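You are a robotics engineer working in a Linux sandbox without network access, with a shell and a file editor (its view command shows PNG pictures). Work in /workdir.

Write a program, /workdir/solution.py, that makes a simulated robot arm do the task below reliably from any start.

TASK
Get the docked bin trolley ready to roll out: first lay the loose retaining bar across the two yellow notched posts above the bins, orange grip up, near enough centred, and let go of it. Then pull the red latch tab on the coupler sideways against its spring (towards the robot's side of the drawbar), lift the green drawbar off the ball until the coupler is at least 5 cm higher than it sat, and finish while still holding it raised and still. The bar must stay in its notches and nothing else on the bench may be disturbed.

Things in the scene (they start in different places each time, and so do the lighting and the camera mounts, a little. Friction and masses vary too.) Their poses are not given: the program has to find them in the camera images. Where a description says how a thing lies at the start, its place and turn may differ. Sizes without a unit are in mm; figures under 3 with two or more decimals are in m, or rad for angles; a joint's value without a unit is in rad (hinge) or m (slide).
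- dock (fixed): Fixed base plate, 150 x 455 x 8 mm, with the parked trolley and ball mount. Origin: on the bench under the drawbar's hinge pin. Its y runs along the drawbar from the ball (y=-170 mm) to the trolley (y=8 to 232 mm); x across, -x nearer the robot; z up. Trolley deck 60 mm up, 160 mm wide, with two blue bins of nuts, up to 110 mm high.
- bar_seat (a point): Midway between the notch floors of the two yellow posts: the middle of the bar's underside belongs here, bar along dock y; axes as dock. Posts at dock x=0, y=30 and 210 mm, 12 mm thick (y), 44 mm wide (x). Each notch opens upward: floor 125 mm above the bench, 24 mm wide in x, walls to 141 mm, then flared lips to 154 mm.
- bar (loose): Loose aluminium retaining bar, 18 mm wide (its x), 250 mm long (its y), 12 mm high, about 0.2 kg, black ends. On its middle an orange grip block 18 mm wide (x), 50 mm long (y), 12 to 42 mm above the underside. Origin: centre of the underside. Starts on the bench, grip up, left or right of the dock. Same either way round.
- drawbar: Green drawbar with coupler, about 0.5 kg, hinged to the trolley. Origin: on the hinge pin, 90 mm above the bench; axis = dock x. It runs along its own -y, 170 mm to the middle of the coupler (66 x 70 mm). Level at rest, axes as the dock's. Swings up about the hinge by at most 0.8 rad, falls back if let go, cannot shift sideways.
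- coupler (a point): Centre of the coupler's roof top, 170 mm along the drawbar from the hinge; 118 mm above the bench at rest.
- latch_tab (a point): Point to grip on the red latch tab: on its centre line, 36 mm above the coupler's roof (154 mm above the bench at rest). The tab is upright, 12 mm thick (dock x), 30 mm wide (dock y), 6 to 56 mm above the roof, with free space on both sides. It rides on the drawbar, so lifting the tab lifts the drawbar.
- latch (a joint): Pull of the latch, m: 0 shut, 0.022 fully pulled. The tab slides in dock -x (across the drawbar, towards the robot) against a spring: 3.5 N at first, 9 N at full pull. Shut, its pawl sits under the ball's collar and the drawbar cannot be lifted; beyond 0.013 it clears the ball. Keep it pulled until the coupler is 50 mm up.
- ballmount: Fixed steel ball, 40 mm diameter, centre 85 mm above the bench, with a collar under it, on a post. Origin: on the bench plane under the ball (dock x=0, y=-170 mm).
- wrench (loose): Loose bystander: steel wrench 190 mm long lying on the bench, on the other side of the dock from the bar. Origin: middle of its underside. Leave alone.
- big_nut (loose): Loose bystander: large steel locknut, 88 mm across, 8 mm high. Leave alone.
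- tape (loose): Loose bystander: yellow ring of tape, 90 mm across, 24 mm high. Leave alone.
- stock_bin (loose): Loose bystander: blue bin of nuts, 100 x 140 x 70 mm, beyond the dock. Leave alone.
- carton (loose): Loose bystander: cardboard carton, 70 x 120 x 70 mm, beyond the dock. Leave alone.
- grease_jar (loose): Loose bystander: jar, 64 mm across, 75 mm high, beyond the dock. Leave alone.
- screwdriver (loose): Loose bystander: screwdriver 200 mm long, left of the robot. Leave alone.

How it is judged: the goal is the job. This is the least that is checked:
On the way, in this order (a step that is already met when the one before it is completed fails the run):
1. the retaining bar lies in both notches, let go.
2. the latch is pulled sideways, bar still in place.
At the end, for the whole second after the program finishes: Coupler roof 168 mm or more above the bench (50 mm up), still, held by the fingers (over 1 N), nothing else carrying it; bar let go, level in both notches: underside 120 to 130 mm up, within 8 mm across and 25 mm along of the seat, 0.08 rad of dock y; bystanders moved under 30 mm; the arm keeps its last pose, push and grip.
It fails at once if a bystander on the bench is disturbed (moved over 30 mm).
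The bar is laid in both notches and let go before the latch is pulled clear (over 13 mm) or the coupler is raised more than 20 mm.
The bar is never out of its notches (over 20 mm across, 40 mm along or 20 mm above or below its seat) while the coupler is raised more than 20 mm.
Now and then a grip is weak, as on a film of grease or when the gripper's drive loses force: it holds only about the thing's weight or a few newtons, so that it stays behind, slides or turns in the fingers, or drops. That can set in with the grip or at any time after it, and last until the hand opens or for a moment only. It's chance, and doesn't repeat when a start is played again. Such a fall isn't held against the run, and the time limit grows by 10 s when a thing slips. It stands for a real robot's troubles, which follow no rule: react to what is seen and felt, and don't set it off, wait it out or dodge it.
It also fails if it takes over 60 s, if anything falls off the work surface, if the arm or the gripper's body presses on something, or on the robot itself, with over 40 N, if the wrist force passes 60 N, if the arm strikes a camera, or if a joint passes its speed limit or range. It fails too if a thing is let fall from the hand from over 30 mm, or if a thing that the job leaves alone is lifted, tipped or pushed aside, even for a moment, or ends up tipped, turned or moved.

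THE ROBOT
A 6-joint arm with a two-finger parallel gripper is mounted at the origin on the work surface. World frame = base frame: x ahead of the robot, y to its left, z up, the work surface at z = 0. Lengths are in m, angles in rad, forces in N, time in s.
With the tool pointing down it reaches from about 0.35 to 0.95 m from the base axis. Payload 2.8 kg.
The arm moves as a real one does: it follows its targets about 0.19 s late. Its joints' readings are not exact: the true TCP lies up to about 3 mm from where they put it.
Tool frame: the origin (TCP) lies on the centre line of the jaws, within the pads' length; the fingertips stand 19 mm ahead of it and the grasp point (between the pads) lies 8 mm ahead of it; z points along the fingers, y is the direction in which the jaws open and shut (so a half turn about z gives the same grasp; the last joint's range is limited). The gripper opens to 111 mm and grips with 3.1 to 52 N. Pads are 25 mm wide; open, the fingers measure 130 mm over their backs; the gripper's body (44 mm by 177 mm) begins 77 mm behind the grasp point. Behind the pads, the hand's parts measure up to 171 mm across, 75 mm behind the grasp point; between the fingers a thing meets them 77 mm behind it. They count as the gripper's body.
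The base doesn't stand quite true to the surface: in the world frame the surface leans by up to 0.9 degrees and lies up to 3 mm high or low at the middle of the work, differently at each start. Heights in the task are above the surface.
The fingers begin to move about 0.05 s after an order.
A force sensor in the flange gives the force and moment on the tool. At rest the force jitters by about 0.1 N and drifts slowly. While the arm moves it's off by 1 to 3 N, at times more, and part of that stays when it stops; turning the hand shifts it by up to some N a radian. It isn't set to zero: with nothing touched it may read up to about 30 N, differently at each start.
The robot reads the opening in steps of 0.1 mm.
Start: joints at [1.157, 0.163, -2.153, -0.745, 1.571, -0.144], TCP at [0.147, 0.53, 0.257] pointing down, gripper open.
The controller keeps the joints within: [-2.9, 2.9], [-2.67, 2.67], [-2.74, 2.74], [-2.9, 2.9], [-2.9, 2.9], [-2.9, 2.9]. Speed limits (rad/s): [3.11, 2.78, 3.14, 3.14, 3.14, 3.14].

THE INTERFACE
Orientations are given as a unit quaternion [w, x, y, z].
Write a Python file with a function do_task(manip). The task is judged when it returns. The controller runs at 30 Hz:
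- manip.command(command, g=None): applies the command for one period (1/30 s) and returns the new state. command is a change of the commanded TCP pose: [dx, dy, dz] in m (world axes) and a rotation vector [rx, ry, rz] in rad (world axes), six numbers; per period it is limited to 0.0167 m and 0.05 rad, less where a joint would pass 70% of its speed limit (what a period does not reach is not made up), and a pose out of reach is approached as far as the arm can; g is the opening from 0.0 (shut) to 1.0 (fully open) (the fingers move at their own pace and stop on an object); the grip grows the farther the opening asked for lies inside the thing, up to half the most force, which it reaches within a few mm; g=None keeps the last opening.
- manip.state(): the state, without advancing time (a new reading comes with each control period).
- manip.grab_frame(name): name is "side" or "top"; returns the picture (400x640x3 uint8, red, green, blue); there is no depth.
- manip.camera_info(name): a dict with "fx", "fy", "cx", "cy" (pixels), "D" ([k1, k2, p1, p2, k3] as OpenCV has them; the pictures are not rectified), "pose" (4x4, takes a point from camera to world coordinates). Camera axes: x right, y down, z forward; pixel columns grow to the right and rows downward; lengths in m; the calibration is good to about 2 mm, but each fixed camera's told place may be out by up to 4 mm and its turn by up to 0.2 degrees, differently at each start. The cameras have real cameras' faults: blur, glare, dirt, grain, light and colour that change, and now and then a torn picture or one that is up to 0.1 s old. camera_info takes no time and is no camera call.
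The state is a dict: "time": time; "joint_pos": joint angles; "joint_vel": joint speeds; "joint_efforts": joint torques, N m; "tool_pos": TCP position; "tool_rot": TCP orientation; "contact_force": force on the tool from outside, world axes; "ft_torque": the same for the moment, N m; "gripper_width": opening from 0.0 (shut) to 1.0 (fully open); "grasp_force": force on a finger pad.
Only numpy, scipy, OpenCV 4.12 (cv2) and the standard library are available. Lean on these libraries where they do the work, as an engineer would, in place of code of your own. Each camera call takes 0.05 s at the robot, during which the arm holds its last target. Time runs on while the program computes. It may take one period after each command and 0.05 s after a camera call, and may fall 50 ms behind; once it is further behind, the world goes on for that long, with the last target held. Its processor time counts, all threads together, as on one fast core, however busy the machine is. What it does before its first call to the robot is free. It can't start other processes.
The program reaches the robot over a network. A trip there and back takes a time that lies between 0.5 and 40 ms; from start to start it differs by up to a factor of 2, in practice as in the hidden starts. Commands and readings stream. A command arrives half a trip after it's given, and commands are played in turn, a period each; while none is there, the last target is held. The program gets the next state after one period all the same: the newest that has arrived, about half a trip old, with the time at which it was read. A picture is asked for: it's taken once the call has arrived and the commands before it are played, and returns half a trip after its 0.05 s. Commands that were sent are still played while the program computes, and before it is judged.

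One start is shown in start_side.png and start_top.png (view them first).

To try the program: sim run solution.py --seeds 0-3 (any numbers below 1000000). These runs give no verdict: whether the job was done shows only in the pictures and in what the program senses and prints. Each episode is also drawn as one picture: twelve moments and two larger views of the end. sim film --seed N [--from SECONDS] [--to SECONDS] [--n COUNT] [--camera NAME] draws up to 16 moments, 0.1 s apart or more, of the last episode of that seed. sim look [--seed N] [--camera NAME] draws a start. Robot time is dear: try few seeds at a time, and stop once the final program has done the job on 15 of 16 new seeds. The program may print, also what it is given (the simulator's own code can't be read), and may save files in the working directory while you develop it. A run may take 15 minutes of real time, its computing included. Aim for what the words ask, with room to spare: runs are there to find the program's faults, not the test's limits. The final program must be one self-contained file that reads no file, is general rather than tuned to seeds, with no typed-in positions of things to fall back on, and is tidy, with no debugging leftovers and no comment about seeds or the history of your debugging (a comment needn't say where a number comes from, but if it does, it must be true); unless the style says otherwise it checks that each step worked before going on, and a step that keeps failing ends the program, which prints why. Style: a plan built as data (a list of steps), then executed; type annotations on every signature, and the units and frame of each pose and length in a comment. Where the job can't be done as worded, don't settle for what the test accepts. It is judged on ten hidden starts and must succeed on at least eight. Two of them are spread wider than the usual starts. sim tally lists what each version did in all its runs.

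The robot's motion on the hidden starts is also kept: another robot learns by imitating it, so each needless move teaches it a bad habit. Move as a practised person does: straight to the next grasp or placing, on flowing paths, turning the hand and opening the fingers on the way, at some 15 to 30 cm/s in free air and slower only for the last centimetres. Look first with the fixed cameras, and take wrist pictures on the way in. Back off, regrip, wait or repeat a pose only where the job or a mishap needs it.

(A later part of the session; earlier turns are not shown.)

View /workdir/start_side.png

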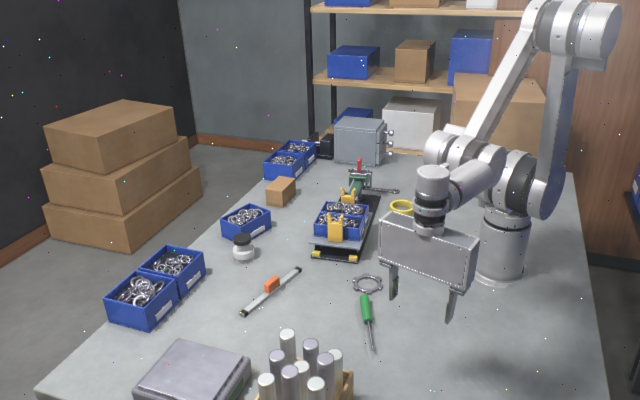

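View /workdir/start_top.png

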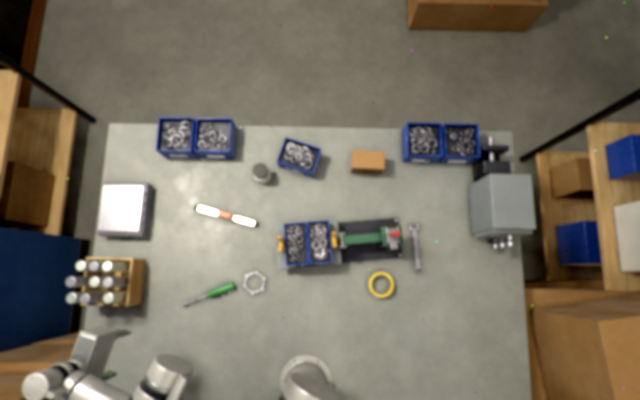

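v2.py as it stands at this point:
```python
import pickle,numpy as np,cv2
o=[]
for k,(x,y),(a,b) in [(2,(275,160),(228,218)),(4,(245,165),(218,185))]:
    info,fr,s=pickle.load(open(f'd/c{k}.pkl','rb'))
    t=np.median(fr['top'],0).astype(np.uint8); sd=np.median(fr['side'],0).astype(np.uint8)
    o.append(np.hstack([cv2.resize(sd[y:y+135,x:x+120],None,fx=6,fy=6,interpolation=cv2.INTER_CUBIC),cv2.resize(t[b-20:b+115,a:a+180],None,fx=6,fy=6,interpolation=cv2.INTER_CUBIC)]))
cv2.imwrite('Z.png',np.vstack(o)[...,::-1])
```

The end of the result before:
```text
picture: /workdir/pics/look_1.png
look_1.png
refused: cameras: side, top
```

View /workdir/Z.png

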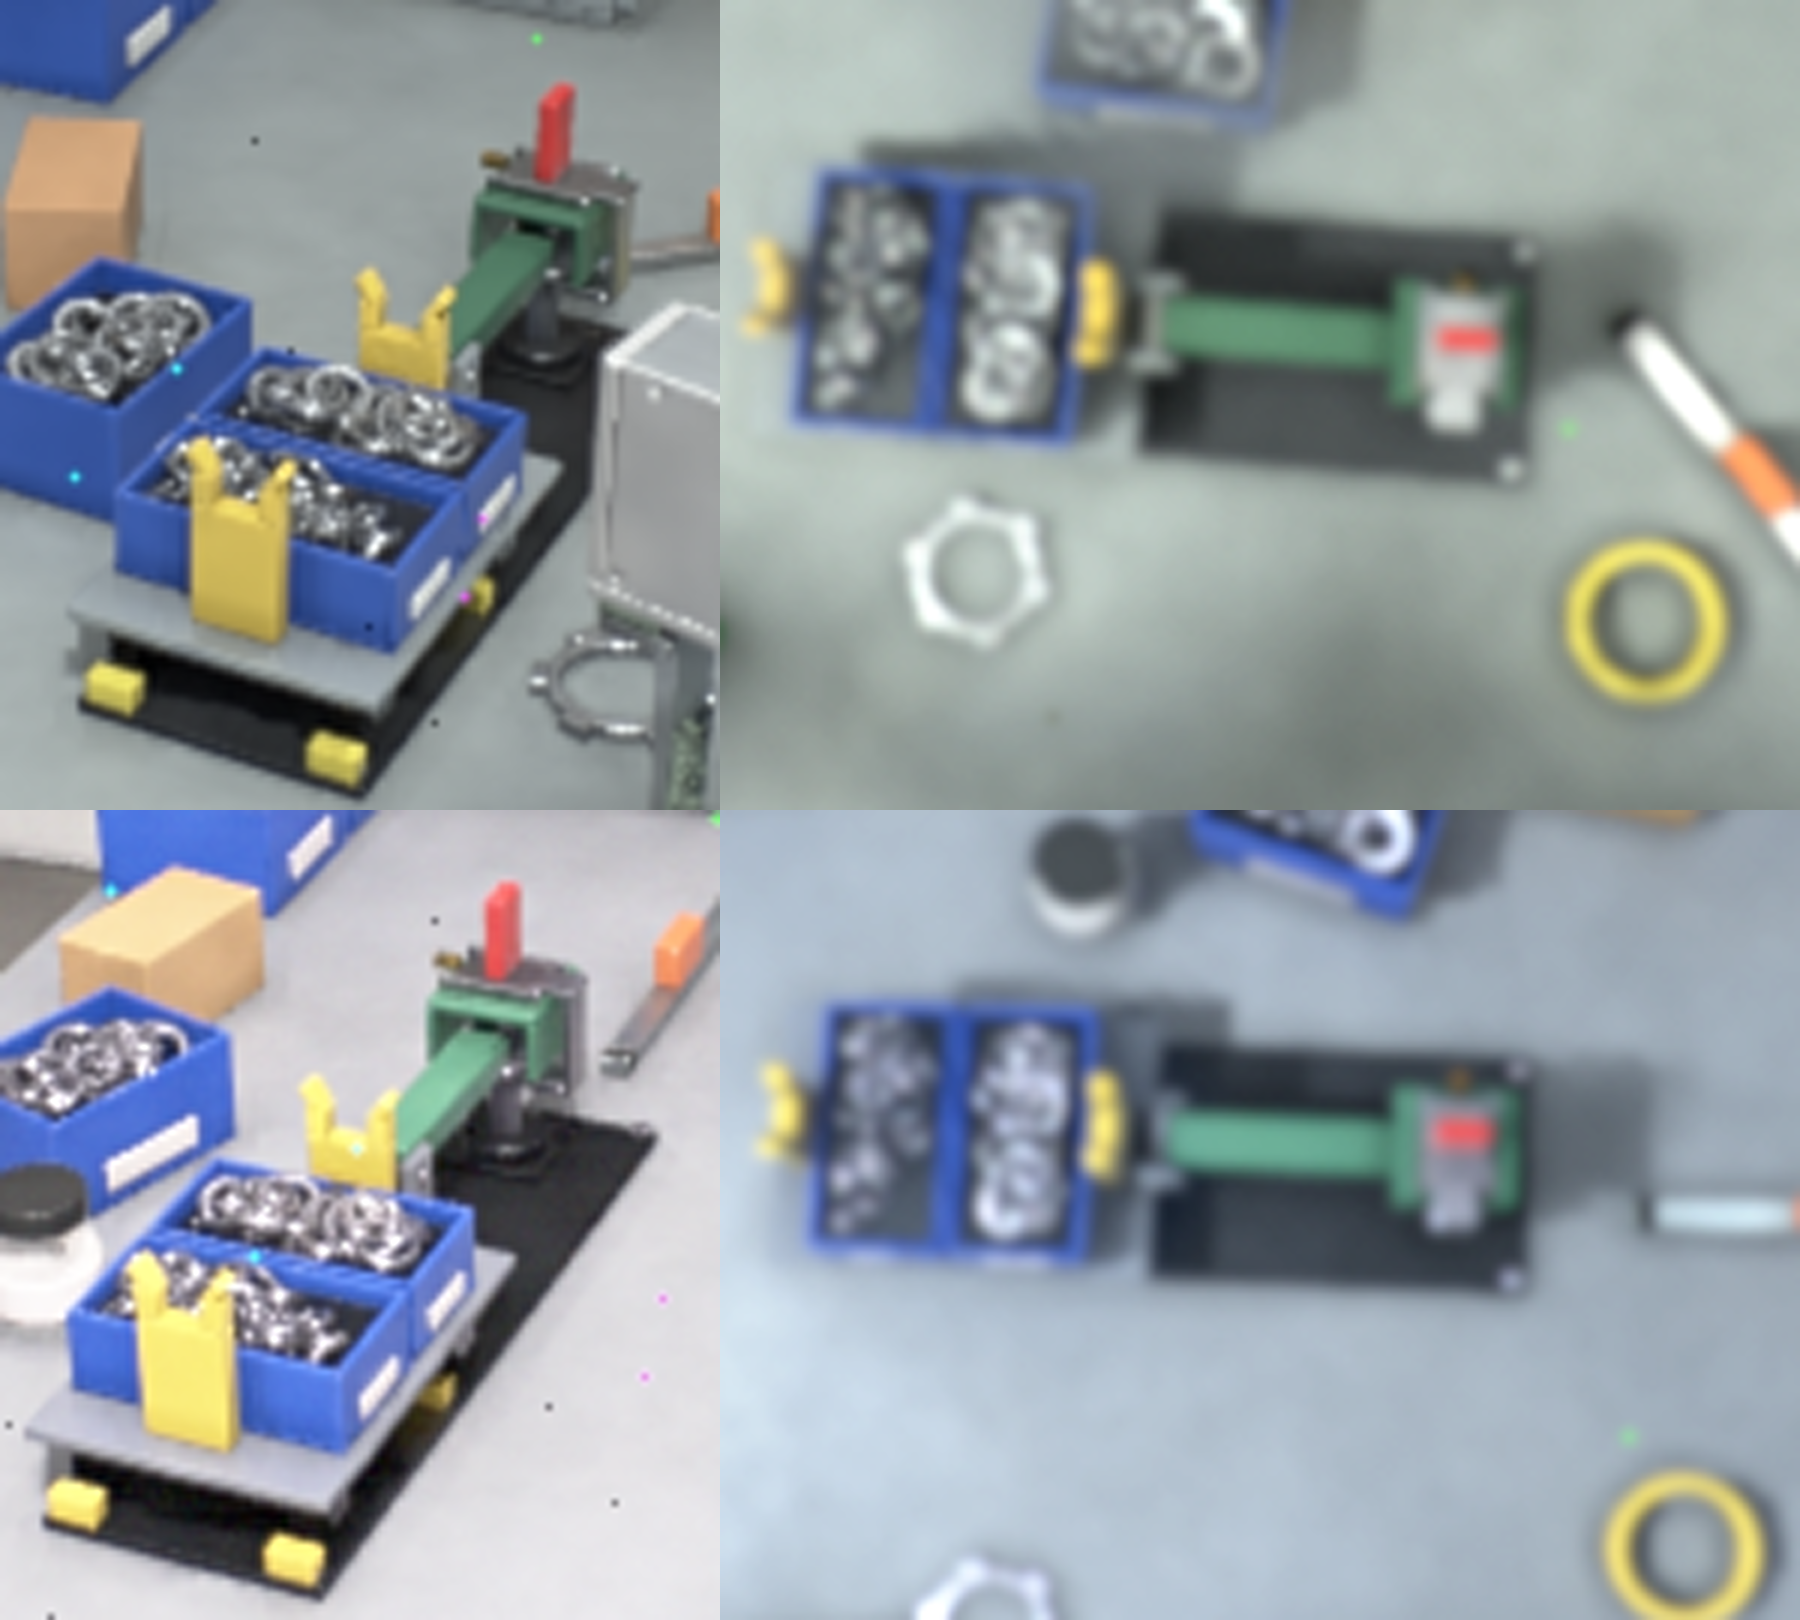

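```bash
cd /workdir; cat > head.py <<'E'
"""Lay the retaining bar in its notches, then unlatch the drawbar and hold it raised.

Lengths are in m, angles in rad, forces in N and times in s, unless a comment says otherwise.
Frames: "world" is the robot's base frame; "dock", "bar" and "tool" are as in the task text.
"""
from __future__ import annotations

from dataclasses import dataclass, field
from itertools import product
from typing import Any, Callable, Iterator, Sequence

import cv2
import numpy as np
from scipy.interpolate import CubicSpline
from scipy.ndimage import gaussian_filter1d, map_coordinates
from scipy.optimize import least_squares
from scipy.spatial.transform import Rotation, Slerp

Array = np.ndarray
cv2.setNumThreads(1)


class StepFailed(Exception):
    """A step's check did not pass; the message says why."""

E
cat > perc.py <<'E'

# ---------------------------------------------------------------- geometry of the things

@dataclass(frozen=True)
class Pose:
    """A frame in the world frame (or a stack of them)."""
    pos: Array      # m, world
    rot: Rotation   # takes the frame's axes to world axes

    def point(self, local: Any) -> Array:
        """World position (m) of a point given in this frame (m)."""
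        return self.pos + self.rot.apply(local)

    def local(self, point: Array) -> Array:
        """Position in this frame (m) of a world point (m)."""
        return self.rot.inv().apply(point - self.pos)


def pose_from(params: Array) -> Pose:
    """Pose from [x, y, z (m, world), yaw about z, pitch about x, roll about y (rad)]."""
    return Pose(params[..., :3], Rotation.from_euler("ZXY", params[..., 3:]))


def box(x: Sequence[float], y: Sequence[float], z: Sequence[float]) -> Array:
    """Corners (m) of the box spanning the three ranges (m), in the ranges' frame."""
    return np.array(list(product(x, y, z)))


@dataclass(frozen=True)
class Part:
    """A patch of one colour on a thing. Solids are corners of convex bodies: m, thing's frame."""
    colour: str
    solids: tuple[Array, ...]
    screen: Array | None = None     # a neighbour along y, which hides the part from its side

    @property
    def centre(self) -> Array:
        """Mean of the corners: m, thing's frame."""
        return np.vstack(self.solids).mean(axis=0)


def post(y: float) -> Part:
    """The notched post at dock y (m)."""
    span = (y - 0.006, y + 0.006)
    lip = ((0.012, 0.141), (0.022, 0.141), (0.027, 0.149), (0.020, 0.154))  # (x, z): m, dock
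    solids = [box((-0.022, 0.022), span, (0.060, 0.125))]
    for side in (-1, 1):
        solids.append(box((side * 0.012, side * 0.022), span, (0.125, 0.141)))
        solids.append(np.array([(side * x, v, z) for x, z in lip for v in span]))
    return Part("yellow", tuple(solids), box((-0.07, 0.07), (0.040, 0.200), (0.060, 0.110)))


# Points and solids of the dock, with the drawbar at rest: m, dock frame.
SEAT = np.array([0.0, 0.120, 0.125])
HINGE = np.array([0.0, 0.0, 0.090])
COUPLER = np.array([0.0, -0.170, 0.118])
TAB_GRASP = np.array([0.0, -0.170, 0.154])
TAB = Part("red", (box((-0.006, 0.006), (-0.185, -0.155), (0.124, 0.174)),))
DOCK_PARTS = (TAB, post(0.030), post(0.210))

# Points and solids of the bar: m, bar frame.
BAR_GRASP = np.array([0.0, 0.0, 0.027])
GRIP = Part("orange", (box((-0.009, 0.009), (-0.025, 0.025), (0.012, 0.042)),))
BAR_PARTS = (GRIP, *(Part("black", (box((-0.009, 0.009), (s * 0.113, s * 0.125), (0.0, 0.012)),))
                     for s in (-1, 1)))

# Probes for the coarse search: (colour, weight, points in m in the thing's frame).
Probes = Sequence[tuple[str, float, Sequence[Sequence[float]]]]
DOCK_PROBES: Probes = (
    ("red", 1.0, [TAB.centre]),
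    ("green", 2.0, [(0.0, y, 0.100) for y in (-0.03, -0.06, -0.09, -0.12)]),
    ("yellow", 1.5, list(product((-0.017, 0.017), (0.030, 0.210), (0.130,)))),
    ("blue", 1.0, list(product((-0.04, 0.0, 0.04), (0.120,), (0.110,)))),
)
BAR_PROBES: Probes = (
    ("orange", 1.0, [(0.0, y, 0.027) for y in (-0.016, 0.0, 0.016)]),
    ("orange", -1.0, [(0.0, -0.06, 0.006), (0.0, 0.06, 0.006), (-0.03, 0, 0.027), (0.03, 0, 0.027)]),
    ("black", 1.0, [(0.0, y, 0.008) for y in (-0.119, 0.119)]),
    ("black", -0.5, [(0.0, y, 0.008) for y in (-0.145, -0.09, 0.09, 0.145)]),
)


# ---------------------------------------------------------------- seeing

BLUR = {"top": 1.3, "side": 0.7}    # px, standard deviation of each camera's blur
CAMERA_ERROR = 0.003                # m, how far a camera's view may be off as a whole
MATCH_ERROR = 0.4                   # px, error of one part's place in a picture
MIN_MATCH = 0.6                     # least correlation at which a part counts as seen


class View:
    """One fixed camera's picture as colour maps, with its projection."""

    def __init__(self, name: str, info: dict, frames: Sequence[Array]) -> None:
        self.name = name
        self.focal = np.array([info["fx"], info["fy"]])         # px
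        self.principal = np.array([info["cx"], info["cy"]])     # px
        self.distortion = np.asarray(info["D"], float)
        self.to_world = np.asarray(info["pose"], float)         # camera to world, m
        self.eye = self.to_world[:3, 3]                         # m, world
        self.maps = colour_maps(frames)

    def project(self, points: Array) -> Array:
        """Pixels (column, row) of world points (m)."""
        local = (points - self.eye) @ self.to_world[:3, :3]
        x, y = local[..., 0] / local[..., 2], local[..., 1] / local[..., 2]
        k1, k2, p1, p2, k3 = self.distortion
        r2 = x * x + y * y
        radial = 1 + r2 * (k1 + r2 * (k2 + r2 * k3))
        bent = np.stack([x * radial + 2 * p1 * x * y + p2 * (r2 + 2 * x * x),
                         y * radial + 2 * p2 * x * y + p1 * (r2 + 2 * y * y)], axis=-1)
        return bent * self.focal + self.principal

    def on_plane(self, pixels: Array, height: float) -> Array:
        """World points (m) where the pixels' rays meet the level plane at height (m, world)."""
        flat = cv2.undistortPoints(((pixels - self.principal) / self.focal).reshape(-1, 1, 2),
                                   np.eye(3), self.distortion).reshape(-1, 2)
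        rays = np.c_[flat, np.ones(len(flat))] @ self.to_world[:3, :3].T
        return self.eye + rays * ((height - self.eye[2]) / rays[:, 2:])

    def spots(self, colour: str, count: int) -> Array:
        """Pixels of the strongest separate spots of a colour that lie within the arm's reach."""
        smooth = cv2.GaussianBlur(self.maps[colour], (0, 0), 2.0)
        rows, cols = np.nonzero((smooth == cv2.dilate(smooth, np.ones((11, 11)))) & (smooth > 0.08))
        if not len(rows):
            raise StepFailed(f"nothing {colour} in the {self.name} picture")
        pixels = np.c_[cols, rows].astype(float)[np.argsort(-smooth[rows, cols])]
        return pixels[np.linalg.norm(self.on_plane(pixels, 0.05)[:, :2], axis=1) < 1.0][:count]

    def score(self, probes: Probes, params: Array) -> Array:
        """How well the probes' colours show for each row of pose parameters (see pose_from)."""
        axes = pose_from(params).rot.as_matrix()
        total = np.zeros(len(params))
        for colour, weight, points in probes:
            pixels = self.project(np.asarray(points) @ axes.transpose(0, 2, 1) + params[:, None, :3])
            total += weight * map_coordinates(self.maps[colour], [pixels[..., 1], pixels[..., 0]],
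                                              order=1).mean(axis=1)
        return total

    def match(self, part: Part, pose: Pose, reach: int = 5) -> Array | None:
        """Pixel of the part's centre, found by its outline within reach (px) of where the thing's
        pose (world) puts it; None if it is not seen there."""
        fine, margin = 4, 4
        outlines = [self.project(pose.point(solid)) for solid in part.solids]
        low = np.floor(np.vstack(outlines).min(axis=0)).astype(int) - margin
        high = np.ceil(np.vstack(outlines).max(axis=0)).astype(int) + margin
        picture = self.maps[part.colour]
        if (low < reach).any() or (high + reach > picture.shape[::-1]).any():
            return None
        layers = [(outline, 255) for outline in outlines]
        if part.screen is not None:
            towards_eye = pose.local(self.eye)[1] - part.centre[1]
            if towards_eye * (part.screen[:, 1].mean() - part.centre[1]) > 0:
                layers.append((self.project(pose.point(part.screen)), 0))
        canvas = np.zeros((high - low)[::-1] * fine, np.uint8)
        for outline, shade in layers:
            corners = np.round(((outline - low + 0.5) * fine - 0.5) * 16).astype(np.int32)
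            cv2.fillConvexPoly(canvas, cv2.convexHull(corners), shade, shift=4)
        template = cv2.resize(canvas, None, fx=1 / fine, fy=1 / fine, interpolation=cv2.INTER_AREA)
        template = cv2.GaussianBlur(template.astype(np.float32), (0, 0), BLUR[self.name])
        window = picture[low[1] - reach:high[1] + reach, low[0] - reach:high[0] + reach]
        fit = cv2.matchTemplate(window, template, cv2.TM_CCOEFF_NORMED)
        _, best, _, (col, row) = cv2.minMaxLoc(fit)
        if best < MIN_MATCH or not (0 < col < 2 * reach and 0 < row < 2 * reach):
            return None
        shift = [at - reach + 0.5 * (a - c) / min(a - 2 * b + c, -1e-9)
                 for at, (a, b, c) in ((col, fit[row, col - 1:col + 2]), (row, fit[row - 1:row + 2, col]))]
        return self.project(pose.point(part.centre)) + shift


def colour_maps(frames: Sequence[Array]) -> dict[str, Array]:
    """Strength (about 0 to 1) of each colour in the frames' median, with the grey bench as white."""
    picture = np.sort(np.stack(frames), axis=0)[len(frames) // 2]
    picture = cv2.medianBlur(picture, 3).astype(np.float32)
    rows, cols = picture.shape[:2]
    bench = np.median(picture[rows // 2::4, cols // 4:3 * cols // 4:4].reshape(-1, 3), axis=0)
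    red, green, blue = cv2.split(picture / bench)
    light = np.maximum(np.maximum(red, green), blue)
    scale = 1 / (0.5 * light + 0.5)
    surround = cv2.morphologyEx(light, cv2.MORPH_CLOSE, np.ones((11, 11)))
    maps = {
        "red": (red - green - np.abs(green - blue)) * scale,
        "orange": (red - green - np.maximum(0, 0.5 * (red - green) - 2 * (green - blue))
                   - np.maximum(0, 2 * green - red - blue)) * scale,
        "yellow": (np.minimum(red, green) - blue) * scale,
        "green": (green - 0.5 * (red + np.maximum(red, blue))) * scale * 2,
        "blue": (blue - np.maximum(red, green)) * scale,
        "black": 1 - light / (surround + 1e-3),
    }
    return {name: np.clip(strength, 0, 1).astype(np.float32) for name, strength in maps.items()}


def refine(views: Sequence[View], parts: Sequence[Part], guess: Array, slack: Array) -> tuple[Array, set[int]]:
    """Fit pose parameters (see pose_from) to the parts' outlines, allowing each camera a small
    shift. slack (m, rad) is how far each may stray from guess. Also returns which parts were seen."""
    params = guess
    seen: list[tuple[int, int, Array]] = []

    def residuals(unknowns: Array) -> Array:
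        pose, shifts = pose_from(guess + unknowns[:6] * slack), unknowns[6:].reshape(-1, 3) * CAMERA_ERROR
        errors = [(views[v].project(pose.point(parts[p].centre) + shifts[v]) - pixel) / MATCH_ERROR
                  for v, p, pixel in seen]
        return np.concatenate([*errors, unknowns])

    for _ in range(2):
        matches = [(v, p, view.match(part, pose_from(params)))
                   for v, view in enumerate(views) for p, part in enumerate(parts)]
        seen = [match for match in matches if match[2] is not None]
        fit = least_squares(residuals, np.zeros(6 + 3 * len(views)), loss="soft_l1", f_scale=2.0,
                            ftol=1e-3, max_nfev=8)
        params = guess + fit.x[:6] * slack
    return params, {p for _, p, _ in seen}


def candidates(top: View, part: Part, bases: Sequence[tuple[float, float, float]], yaws: Array, count: int) -> Array:
    """Pose parameters that put the part on a spot of its colour in the top picture, for each yaw
    (rad) and each (height of the origin in m in the world, pitch, roll)."""
    spots, rows = top.spots(part.colour, count), []
    for height, pitch, roll in bases:
        angles = np.c_[yaws, np.full_like(yaws, pitch), np.full_like(yaws, roll)]
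        offsets = Rotation.from_euler("ZXY", angles).apply(part.centre)
        rows += [np.c_[centre - offsets, angles] for centre in top.on_plane(spots, height + offsets[0, 2])]
    return np.vstack(rows)


def find_dock(top: View, side: View) -> Pose:
    """The dock's pose (world), with the drawbar at rest."""
    options = candidates(top, TAB, [(0.0, 0.0, 0.0)], np.arange(-np.pi, np.pi, 0.02), 8)
    guess = options[np.argmax(top.score(DOCK_PROBES, options))]
    params, seen = refine((top, side), DOCK_PARTS, guess, np.array([0.05, 0.05, 0.002, 0.2, 0.005, 0.005]))
    if len(seen) < len(DOCK_PARTS):
        raise StepFailed("the dock's tab and posts are not all seen")
    return pose_from(params * [1, 1, 1, 1, 0, 0])


def find_bar(top: View, side: View) -> Pose:
    """The pose (world) of the bar standing on the bench."""
    options = candidates(top, GRIP, [(0.0, 0.0, 0.0)], np.arange(0, np.pi, 0.03), 10)
    guess = options[np.argmax(top.score(BAR_PROBES, options) + 0.5 * side.score(BAR_PROBES, options))]
    params, seen = refine((top, side), BAR_PARTS, guess, np.array([0.05, 0.05, 0.002, 0.2, 0.005, 0.005]))
    if 0 not in seen or len(seen) < 2:
        raise StepFailed("the bar is not seen")
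    return pose_from(params * [1, 1, 1, 1, 0, 0])
E
cat > tp.py <<'E'
import pickle,time,sys,glob
open('_p.py','w').write(open('head.py').read()+open('perc.py').read())
from _p import *
np.set_printoptions(precision=4,suppress=True,linewidth=150)
O=[];M=[]
for k in range(8):
    info,fr,s=pickle.load(open(f'd/c{k}.pkl','rb'))
    t0=time.process_time()
    top,side=[View(n,info[n],fr[n][:3]) for n in('top','side')]
    t1=time.process_time()
    d=find_dock(top,side);b=find_bar(top,side)
    print(k,d.pos,d.rot.as_rotvec()[2].round(3),b.pos,b.rot.as_rotvec()[2].round(3),round(t1-t0,3),round(time.process_time()-t1,3))
    row=[]
    for v in(top,side):
        print('   ',v.name,[None if (m:=v.match(p,P)) is None else (m-v.project(P.point(p.centre))).round(1).tolist() for P,ps in((d,DOCK_PARTS),(b,BAR_PARTS)) for p in ps])
        im=np.median(fr[v.name],0).astype(np.uint8)
        for P,ps in((d,DOCK_PARTS),(b,BAR_PARTS)):
          for p in ps:
            c=np.round(v.project(P.point(p.centre))).astype(int)-20
            cr=cv2.resize(im[c[1]:c[1]+40,c[0]:c[0]+40],None,fx=4,fy=4,interpolation=cv2.INTER_CUBIC)
            for so in p.solids:
                cv2.polylines(cr,[cv2.convexHull(np.round(((v.project(P.point(so))-c+.5)*4-.5)*16).astype(np.int32))],True,(0,255,255),1,cv2.LINE_AA,4)
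            row.append(cr)
    O.append(np.hstack(row))
    if k in(1,2,6): M.append(np.vstack([np.hstack([v.maps[c][120:340,150:470] for c in v.maps]) for v in(top,side)]))
cv2.imwrite('O.png',np.vstack(O)[...,::-1]);cv2.imwrite('M.png',np.vstack(M)*255)
E
python3 tp.py
```

View /workdir/O.png

View /workdir/M.png

```text
0 [ 0.6081 -0.0938  0.0004] 0.16 [0.5681 0.3203 0.0003] 3.02 0.215 0.261
    top [[-0.1, -0.1], [0.5, -1.1], [-0.7, -0.8], [-0.1, -0.3], [-1.6, -0.2], [0.2, 0.7]]
    side [[0.2, -0.4], [0.4, 0.5], [0.1, 0.1], [-0.9, 0.1], [1.0, -0.5], [-0.1, 0.8]]
1 [ 0.4609 -0.115  -0.0009] -0.205 [0.5325 0.3673 0.0006] 2.877 1.43 0.189
    top [[1.0, 0.5], [1.1, 1.0], [-0.2, 0.3], [0.4, 0.5], [-2.7, -0.4], [0.9, 0.7]]
    side [[-1.0, 1.2], [-0.6, 1.8], [-0.8, 0.4], [-0.9, 0.0], [0.5, -0.4], [-0.4, 0.7]]
2 [0.457  0.0326 0.0004] -0.081 [ 0.3677 -0.3187 -0.0001] 2.255 0.435 0.163
    top [[0.7, -0.9], [-0.0, -0.8], [-0.8, -1.1], [0.4, -1.2], [-0.3, -1.4], [0.8, -0.2]]
    side [[0.9, 1.0], [1.1, 1.2], [1.2, -0.3], [0.9, 1.0], None, None]
3 [ 0.4903 -0.0289  0.0011] 0.135 [0.4573 0.3649 0.001 ] 0.887 0.511 0.154
    top [[-0.0, -0.2], [0.2, -0.0], [-0.9, -0.1], [-1.0, 0.2], [-0.7, 0.3], [-0.7, 0.7]]
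    side [[0.1, -0.5], [0.2, 0.1], [0.1, -1.0], [0.5, -1.1], [-0.0, 0.1], [-1.0, -1.9]]
4 [ 0.5618  0.0693 -0.    ] -0.051 [ 0.5197 -0.3393 -0.0015] -0.009 0.42 0.206
    top [[0.7, 0.2], [0.1, -0.3], [-0.5, 0.1], [0.2, -0.0], [0.6, 0.6], [0.6, 0.3]]
    side [[-0.0, 1.0], [0.2, 0.8], [0.2, -1.1], [-0.9, 1.5], [-0.6, 2.2], [0.2, -0.2]]
5 [0.5784 0.1397 0.0016] 0.169 [ 0.5349 -0.3173  0.0012] 0.675 0.069 0.214
    top [[0.1, 0.0], [-0.3, 0.7], [-0.8, 0.4], [-0.5, 0.9], [-0.0, 0.1], [-0.6, 1.0]]
    side [[0.0, -0.6], [-0.2, -0.8], [-0.3, -1.6], [0.6, 0.3], [0.4, 0.7], [-1.7, -1.9]]
6 [ 0.4462 -0.0376  0.0002] -0.021 [ 0.5167 -0.3941 -0.0007] 1.098 0.118 0.176
    top [[0.7, 0.5], [0.4, 0.4], [-0.4, 0.3], [0.9, 0.8], [0.7, -0.2], [0.2, 0.2]]
    side [[-0.5, 0.8], [-0.3, 0.1], [-0.3, -0.0], None, [-0.5, 1.0], None]
7 [0.5405 0.0065 0.0007] 0.173 [ 0.4291 -0.2952 -0.0007] 0.964 0.522 0.265
    top [[0.4, 0.8], [0.1, 0.4], [-0.6, 0.5], [0.3, 0.8], [0.8, 0.9], [0.6, 1.4]]
    side [[-0.8, 0.2], [-0.6, -0.1], [-0.7, -1.3], [-1.3, 0.4], [-0.9, 1.0], None]
[ WARN:0@13.477] global loadsave.cpp:1063 imwrite_ Unsupported depth image for selected encoder is fallbacked to CV_8U.
```

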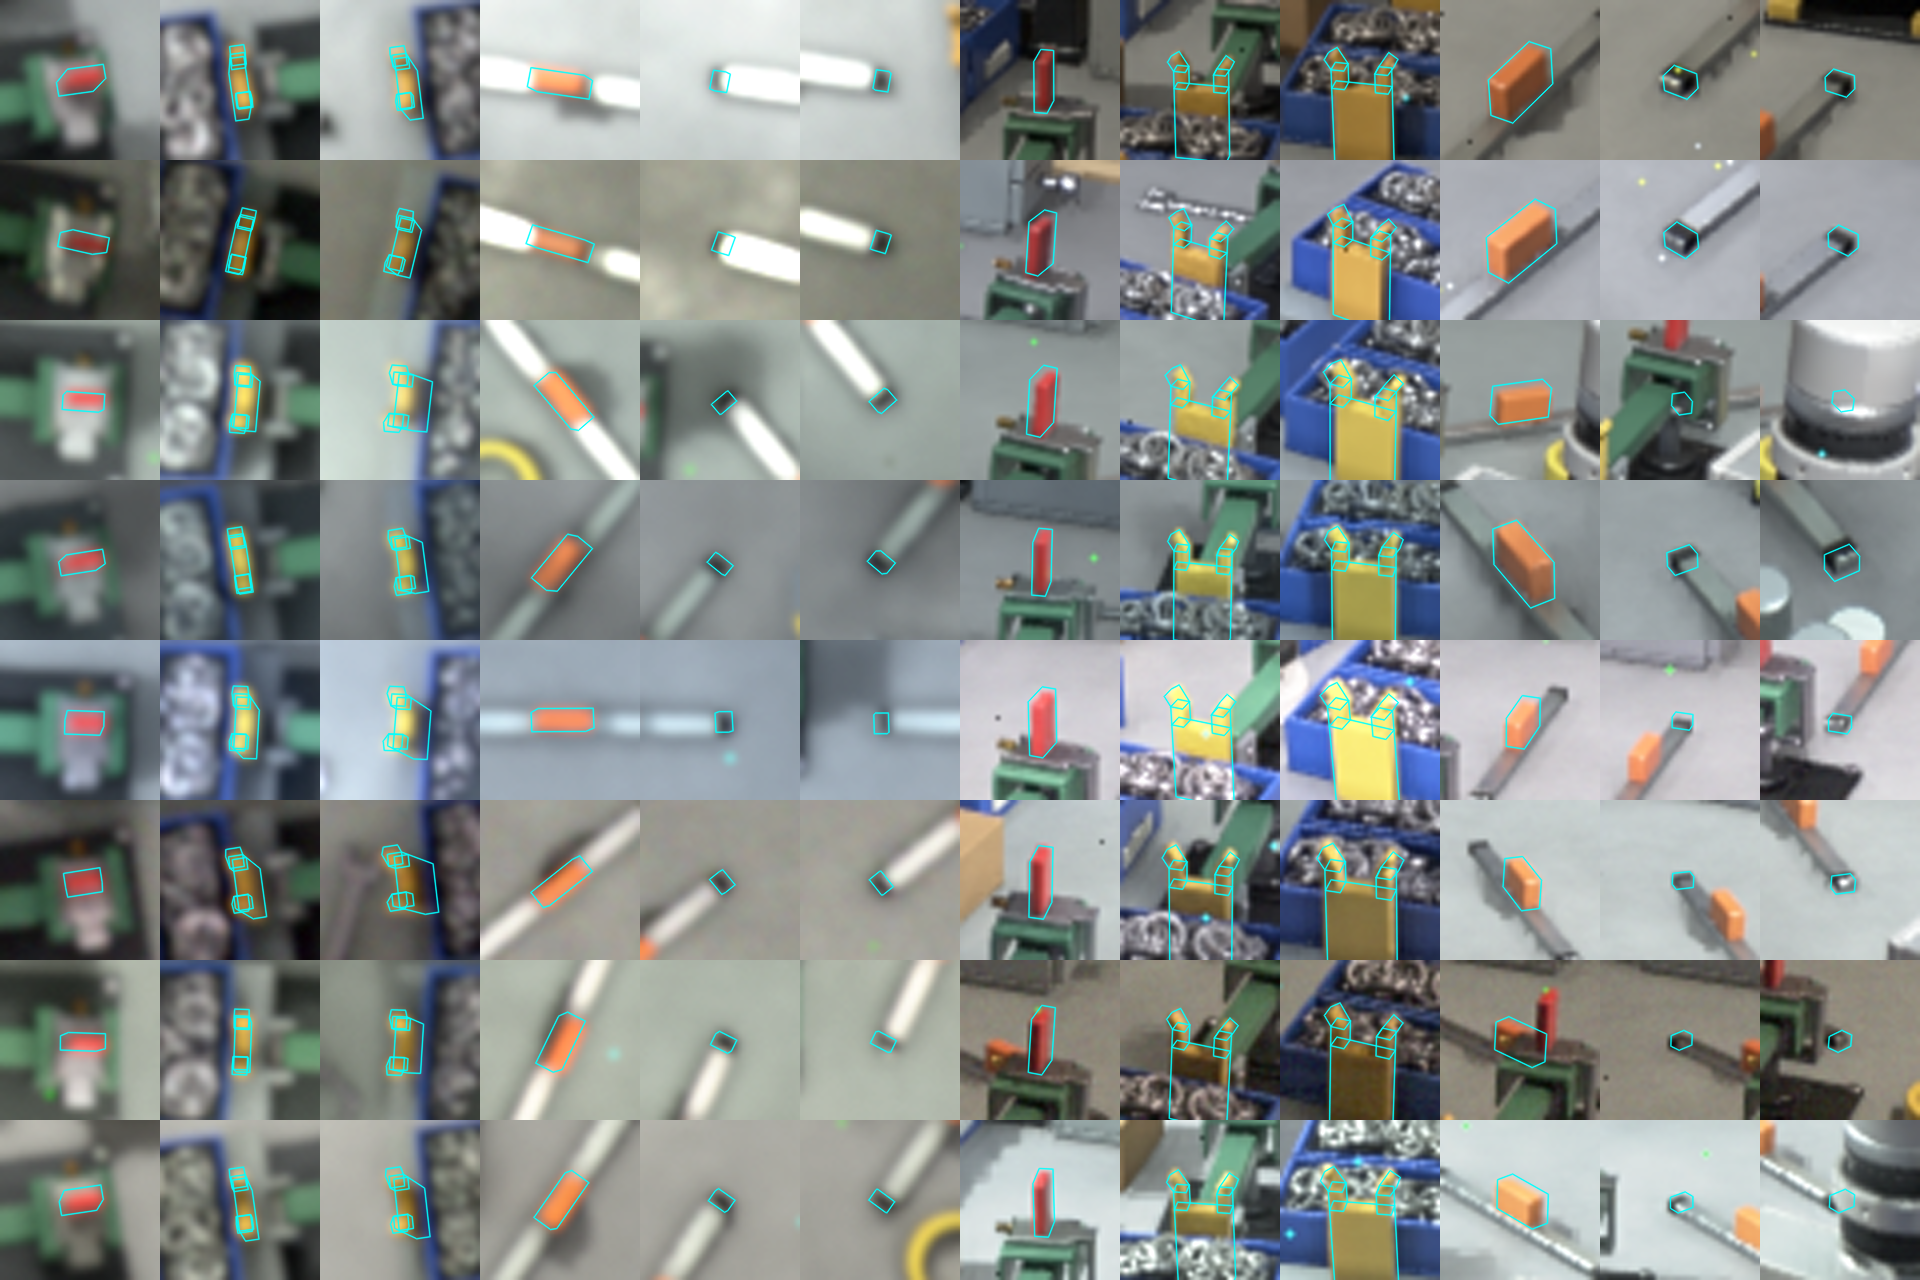

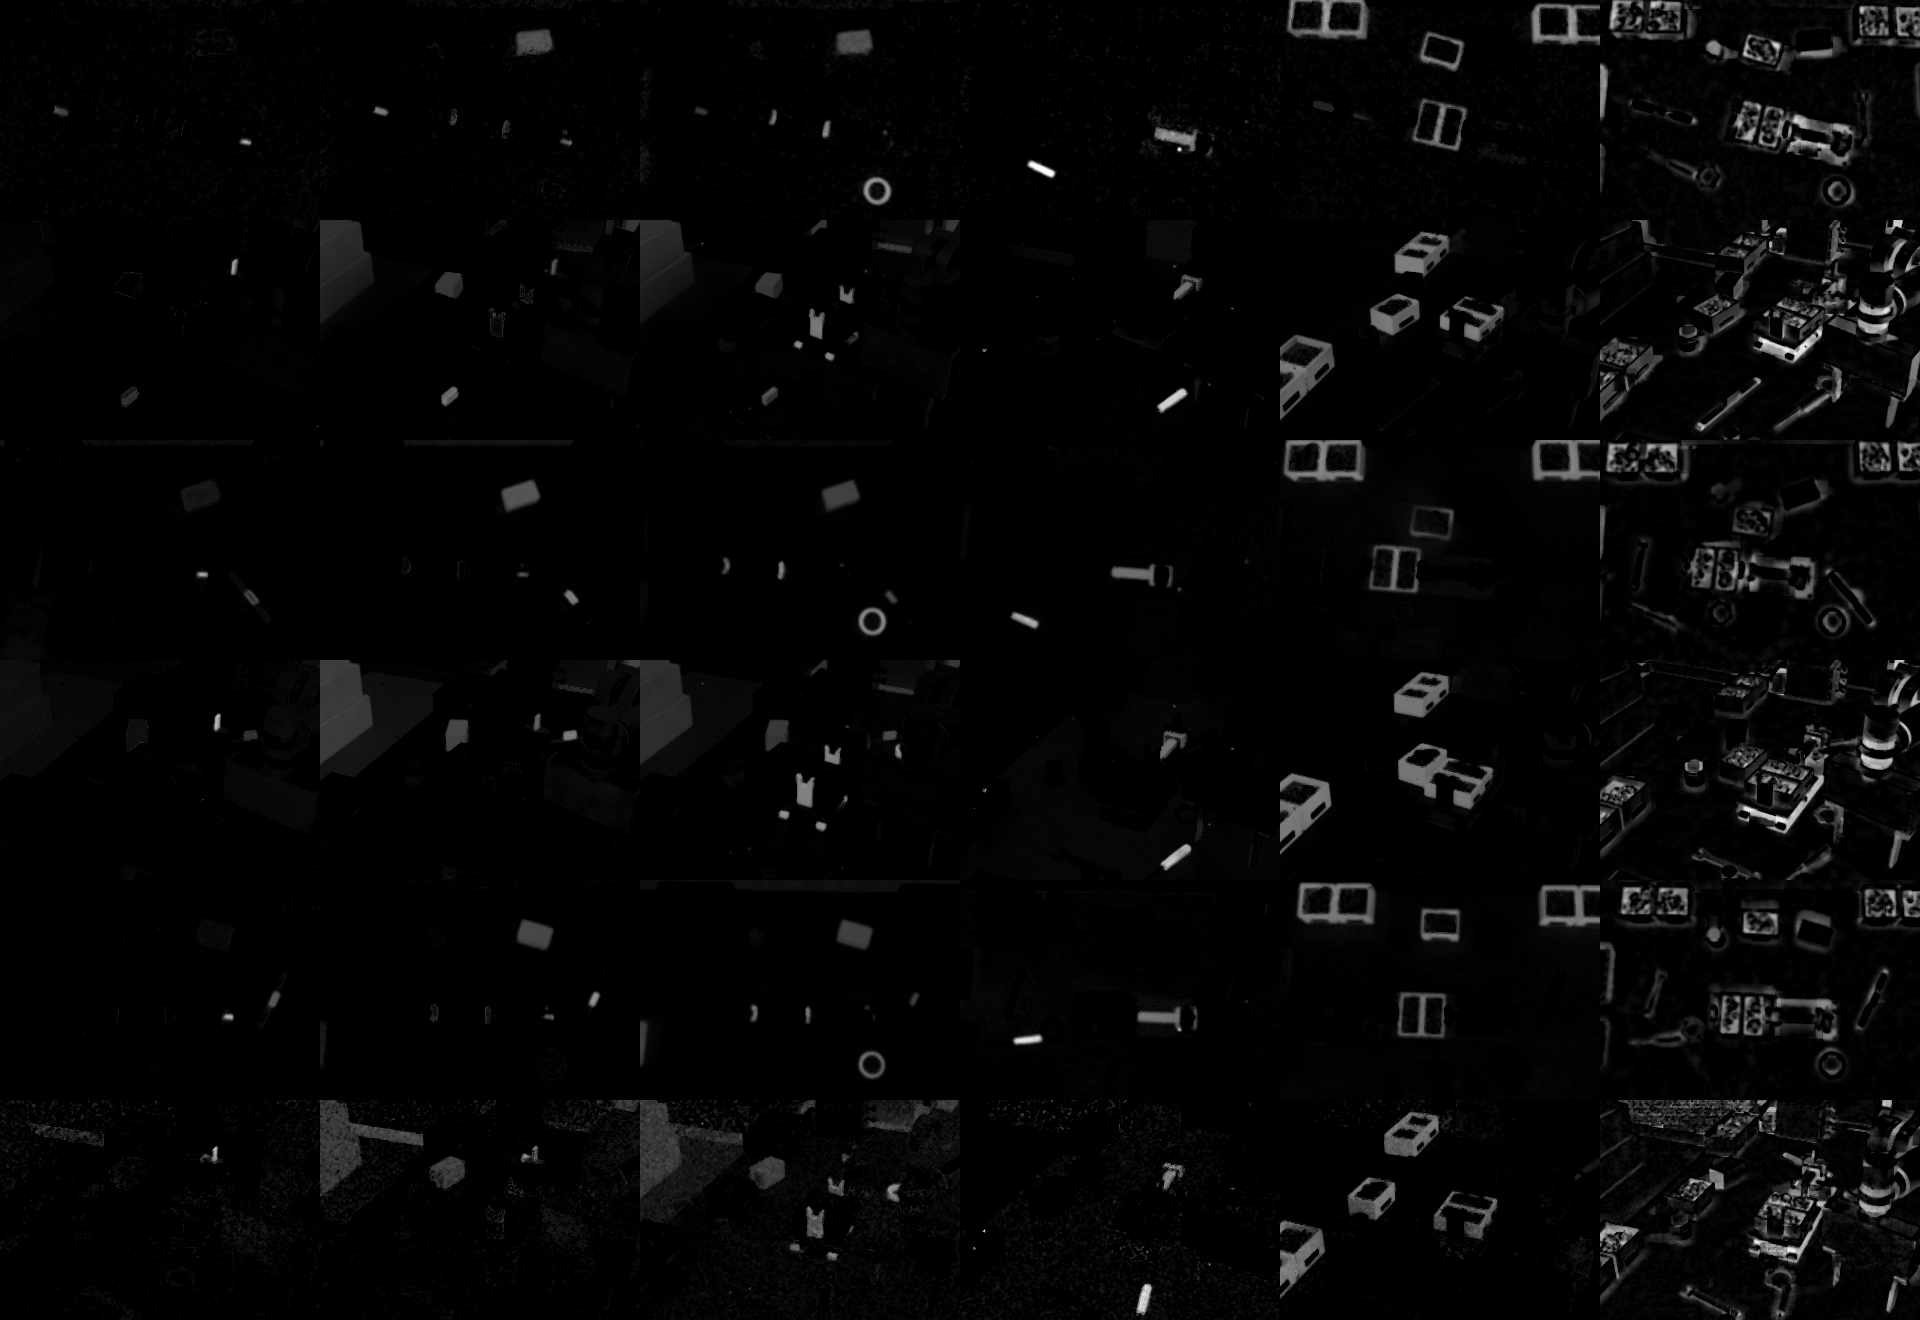

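```bash
cd /workdir; python3 - <<'E'
s=open('perc.py').read()
s=s.replace("""    picture = np.sort(np.stack(frames), axis=0)[len(frames) // 2]
    picture = cv2""","""    first, second, third = frames
    picture = np.maximum(np.minimum(first, second), np.minimum(np.maximum(first, second), third))
    picture = cv2""").replace("in the frames' median","in three frames' median")
s=s.replace("""MATCH_ERROR = 0.4                   # px, error of one part's place in a picture
""","""MATCH_ERROR = {"red": 0.4, "orange": 0.4, "yellow": 0.5, "black": 1.2}  # px, of a part's place
""").replace(""" - pixel) / MATCH_ERROR
                  for""",""" - pixel)
                  / MATCH_ERROR[parts[p].colour] for""")
open('perc.py','w').write(s)
E
cat > mot.py <<'E'


# ---------------------------------------------------------------- moving

PERIOD = 1 / 30             # s
FULL_OPENING = 0.111        # m
GRASP_AHEAD = 0.008         # m, from the TCP to the grasp point along tool z
CRUISE_SPEED = 0.28         # m/s
ACCELERATION = 0.6          # m/s^2
TURN_RATE = 1.2             # rad/s
NEAREST_RADIUS = 0.39       # m, from the base axis, kept when passing the base
LAST_JOINT_RANGE = 2.7      # rad, either way, with room to the limit
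UP = np.array([0.0, 0.0, 1.0])


def rounded(corners: Sequence[Array], radii: Sequence[float]) -> Array:
    """Points 1 mm apart along a polyline (m, world), its inner corners rounded over radii (m)."""
    points, t = [corners[0]], np.linspace(0, 1, 60)[:, None]
    for corner, after, radius in zip(corners[1:-1], corners[2:], radii):
        share = 1.0 if after is corners[-1] else 0.6
        back, ahead = points[-1] - corner, after - corner
        enter = corner + back * min(1.0, radius / max(np.linalg.norm(back), 1e-9))
        leave = corner + ahead * min(share, radius / max(np.linalg.norm(ahead), 1e-9))
        points += list((1 - t) ** 2 * enter + 2 * t * (1 - t) * corner + t ** 2 * leave)
    line = np.array([*points, corners[-1]])
    along = np.r_[0, np.cumsum(np.linalg.norm(np.diff(line, axis=0), axis=1) + 1e-9)]
    even = np.linspace(0, along[-1], max(20, int(along[-1] / 0.001)))
    return np.stack([np.interp(even, along, axis) for axis in line.T], axis=1)


def timed(path: Array, start: Rotation, end: Rotation, straight: tuple[float, float],
          end_speed: float, speed: float = CRUISE_SPEED) -> list[Pose]:
    """One pose (world) per period along a path (m, world), from rest to end_speed (m/s). The hand
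    turns from start to end, but not on the path's first and last lengths given in straight (m)."""
    step = max(float(np.linalg.norm(np.diff(path, axis=0), axis=1).mean()), 1e-6)
    along = np.arange(len(path)) * step
    lead, tail = np.array(straight) * min(1.0, 0.8 * along[-1] / max(sum(straight), 1e-9))
    u = np.clip((along - lead) / (along[-1] - lead - tail), 0, 1)
    turned = u * u * (3 - 2 * u)
    turn = (end * start.inv()).as_rotvec()
    bend = np.linalg.norm(np.gradient(np.gradient(path, axis=0), axis=0), axis=1) / step ** 2
    limit = np.minimum.reduce([
        np.full(len(path), speed),
        np.sqrt(1.5 * ACCELERATION / (bend + 1e-6)),
        TURN_RATE / (np.gradient(turned, step) * np.linalg.norm(turn) + 1e-6),
        max(end_speed, 0.04) + 4.0 * (along[-1] - along)])
    limit[0], limit[-1] = 0.0, end_speed
    gain = 2 * ACCELERATION * along
    squared = np.minimum(np.minimum.accumulate(limit ** 2 - gain) + gain,
                         np.minimum.accumulate((limit ** 2 + gain)[::-1])[::-1] - gain)
    speeds = np.sqrt(np.maximum(squared, 0))
    times = np.r_[0, np.cumsum(2 * step / (speeds[1:] + speeds[:-1]))]
    ticks = np.linspace(0, times[-1], int(np.ceil(times[-1] / PERIOD)) + 1)[1:]
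    places = np.stack([np.interp(ticks, times, axis) for axis in path.T], axis=1)
    turns = Rotation.from_rotvec(np.interp(ticks, times, turned)[:, None] * turn) * start
    return [Pose(place, turns[i]) for i, place in enumerate(places)]


class Arm:
    """The robot, with its commanded pose. Its poses are those of the grasp point, in the world."""

    def __init__(self, manip: Any) -> None:
        self.manip = manip
        self.state = manip.state()
        self.target = self.pose
        self.opening = FULL_OPENING     # m, as commanded
        self.tare = self.state["contact_force"].copy()      # N, world
        self.recent = deque([self.tare], maxlen=5)          # N, world, the newest readings

    @property
    def pose(self) -> Pose:
        """Measured pose of the grasp point (world)."""
        rot = Rotation.from_quat(np.roll(self.state["tool_rot"], -1))
        return Pose(self.state["tool_pos"] + rot.apply(GRASP_AHEAD * UP), rot)

    @property
    def gap(self) -> float:
        """Measured opening (m)."""
        return self.state["gripper_width"] * FULL_OPENING

    @property
    def force(self) -> Array:
        """Force on the hand (N, world) since it was last zeroed."""
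        return self.state["contact_force"] - self.tare

    def zero_force(self) -> None:
        self.tare = np.mean(self.recent, axis=0)

    def command(self, pose: Pose, opening: float | None = None) -> None:
        """Command a pose (world) and an opening (m) for one period."""
        if opening is not None:
            self.opening = opening
        shift = pose.point(-GRASP_AHEAD * UP) - self.target.point(-GRASP_AHEAD * UP)
        turn = (pose.rot * self.target.rot.inv()).as_rotvec()
        self.state = self.manip.command(np.r_[shift, turn], self.opening / FULL_OPENING)
        self.recent.append(self.state["contact_force"])
        self.target = pose

    def nudge(self, velocity: Array, opening: float | None = None) -> None:
        """Move at a velocity (m/s, world) for one period."""
        self.command(Pose(self.target.pos + velocity * PERIOD, self.target.rot), opening)

    def hold(self, seconds: float, opening: float | None = None) -> None:
        for _ in range(round(seconds / PERIOD)):
            self.command(self.target, opening)

    def look(self, name: str) -> View:
        return View(name, self.manip.camera_info(name), [self.manip.grab_frame(name) for _ in range(3)])
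E
sed -i 's/^from dataclasses/from collections import deque\nfrom dataclasses/' head.py
cat > log.py <<'E'


class _Rec:
    def __init__(s,m): s.m=m; s.L=[]; s.F=[]; s.tag=''
    def state(s): return s.m.state()
    def camera_info(s,n): return s.m.camera_info(n)
    def grab_frame(s,n):
        f=s.m.grab_frame(n); s.F.append((n,s.m.state()['time'],f)); return f
    def command(s,c,g=None):
        st=s.m.command(c,g); s.L.append((s.tag,np.array(c),g,st)); return st
_do=do_task
def do_task(manip):
    import pickle
    r=_Rec(manip); s0=manip.state()
    try: _do(r)
    finally:
        k='%04d'%(int(abs(manip.camera_info('top')['pose'][0,3])*1e7)%10000)
        print('log',k,'t',manip.state()['time'])
        pickle.dump((s0,r.L,r.F,{n:manip.camera_info(n) for n in('top','side')}),open(f'logs/{k}.pkl','wb'))
E
mkdir -p logs; cat > exp.py <<'E'

def do_task(m):
    a=Arm(m); top,side=a.look('top'),a.look('side')
    d=find_dock(top,side); b=find_bar(top,side); print(d.pos,d.rot.as_rotvec(),b.pos,b.rot.as_rotvec())
    DOWN=Rotation.from_matrix([[0,1,0],[1,0,0],[0,0,-1]])
    def near(r):
        return min((r*DOWN,r*DOWN*Rotation.from_rotvec([0,0,np.pi])),key=lambda q:(q*a.target.rot.inv()).magnitude())
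    def at(p,z): return np.r_[p[:2],z]
    m.tag='reach';g=b.point(BAR_GRASP)
    for p in timed(rounded([a.target.pos,at(g,.22),g],[.13]),a.target.rot,near(b.rot),(0,.08),0): a.command(p,.055)
    a.hold(.2);m.tag='close';a.hold(.8,0);m.tag='carry'
    s=d.point(SEAT+BAR_GRASP)
    for p in timed(rounded([a.target.pos,at(g,.23),at(s,.23),s+UP*.033],[.1,.04]),a.target.rot,near(d.rot),(.11,.05),0.04): a.command(p)
    m.tag='seat';a.zero_force()
    for i in range(120):
        a.nudge(-UP*(.04 if a.target.pos[2]>s[2]+.01 else .01))
        if a.force[2]>5: break
    a.hold(.6);print('seat',d.local(a.pose.pos),d.local(a.target.pos),a.force)
    m.tag='open';a.hold(.5,.05);t=d.point(TAB_GRASP);m.tag='totab'
    for p in timed(rounded([a.target.pos,at(s,.22),at(t,.22),t],[.04,.04]),a.target.rot,near(d.rot),(.0,.05),0): a.command(p)
    a.hold(.3);a.zero_force();m.tag='close2'
    for w in np.linspace(.03,0,30): a.hold(PERIOD,w)
    a.hold(.3);m.tag='pull';x=d.rot.apply([1,0,0])
    for i in range(150):
        a.nudge(-x*.012)
        if a.force@x>12: break
    a.hold(.6);m.tag='lift';p0=a.target;h=d.point(HINGE)
    for u in np.linspace(0,1,45):
        R=Rotation.from_rotvec(-x*.42*u*u*(3-2*u));a.command(Pose(h+R.apply(p0.pos-h),R*p0.rot))
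    a.hold(.7);a.look('side')
E
cat head.py perc.py mot.py exp.py log.py > e1.py; sim run e1.py --seeds 1
```

```text
seed 1: ran (19.45 s, 0.38 s of it while the program computed)
  peaks (forces smoothed over 0.04 s; joint_speed as a share of its limit): {'wrist_N': 53.87, 'joint_speed': 0.51}
  printed:
    [ 0.49041364 -0.02905122  0.00099722] [0.         0.         0.13607753] [0.45656136 0.36548702 0.00089247] [0.         0.         0.88753704]
    seat [0.00242896 0.12010757 0.1526154 ] [-1.39302021e-17  1.20000000e-01  1.49666667e-01] [-4.01075849  0.21278049 18.82682774]
    log 8269 t 18.1
seed 1 drawn, picture: /workdir/pics/film_9_1.png
1 run
```

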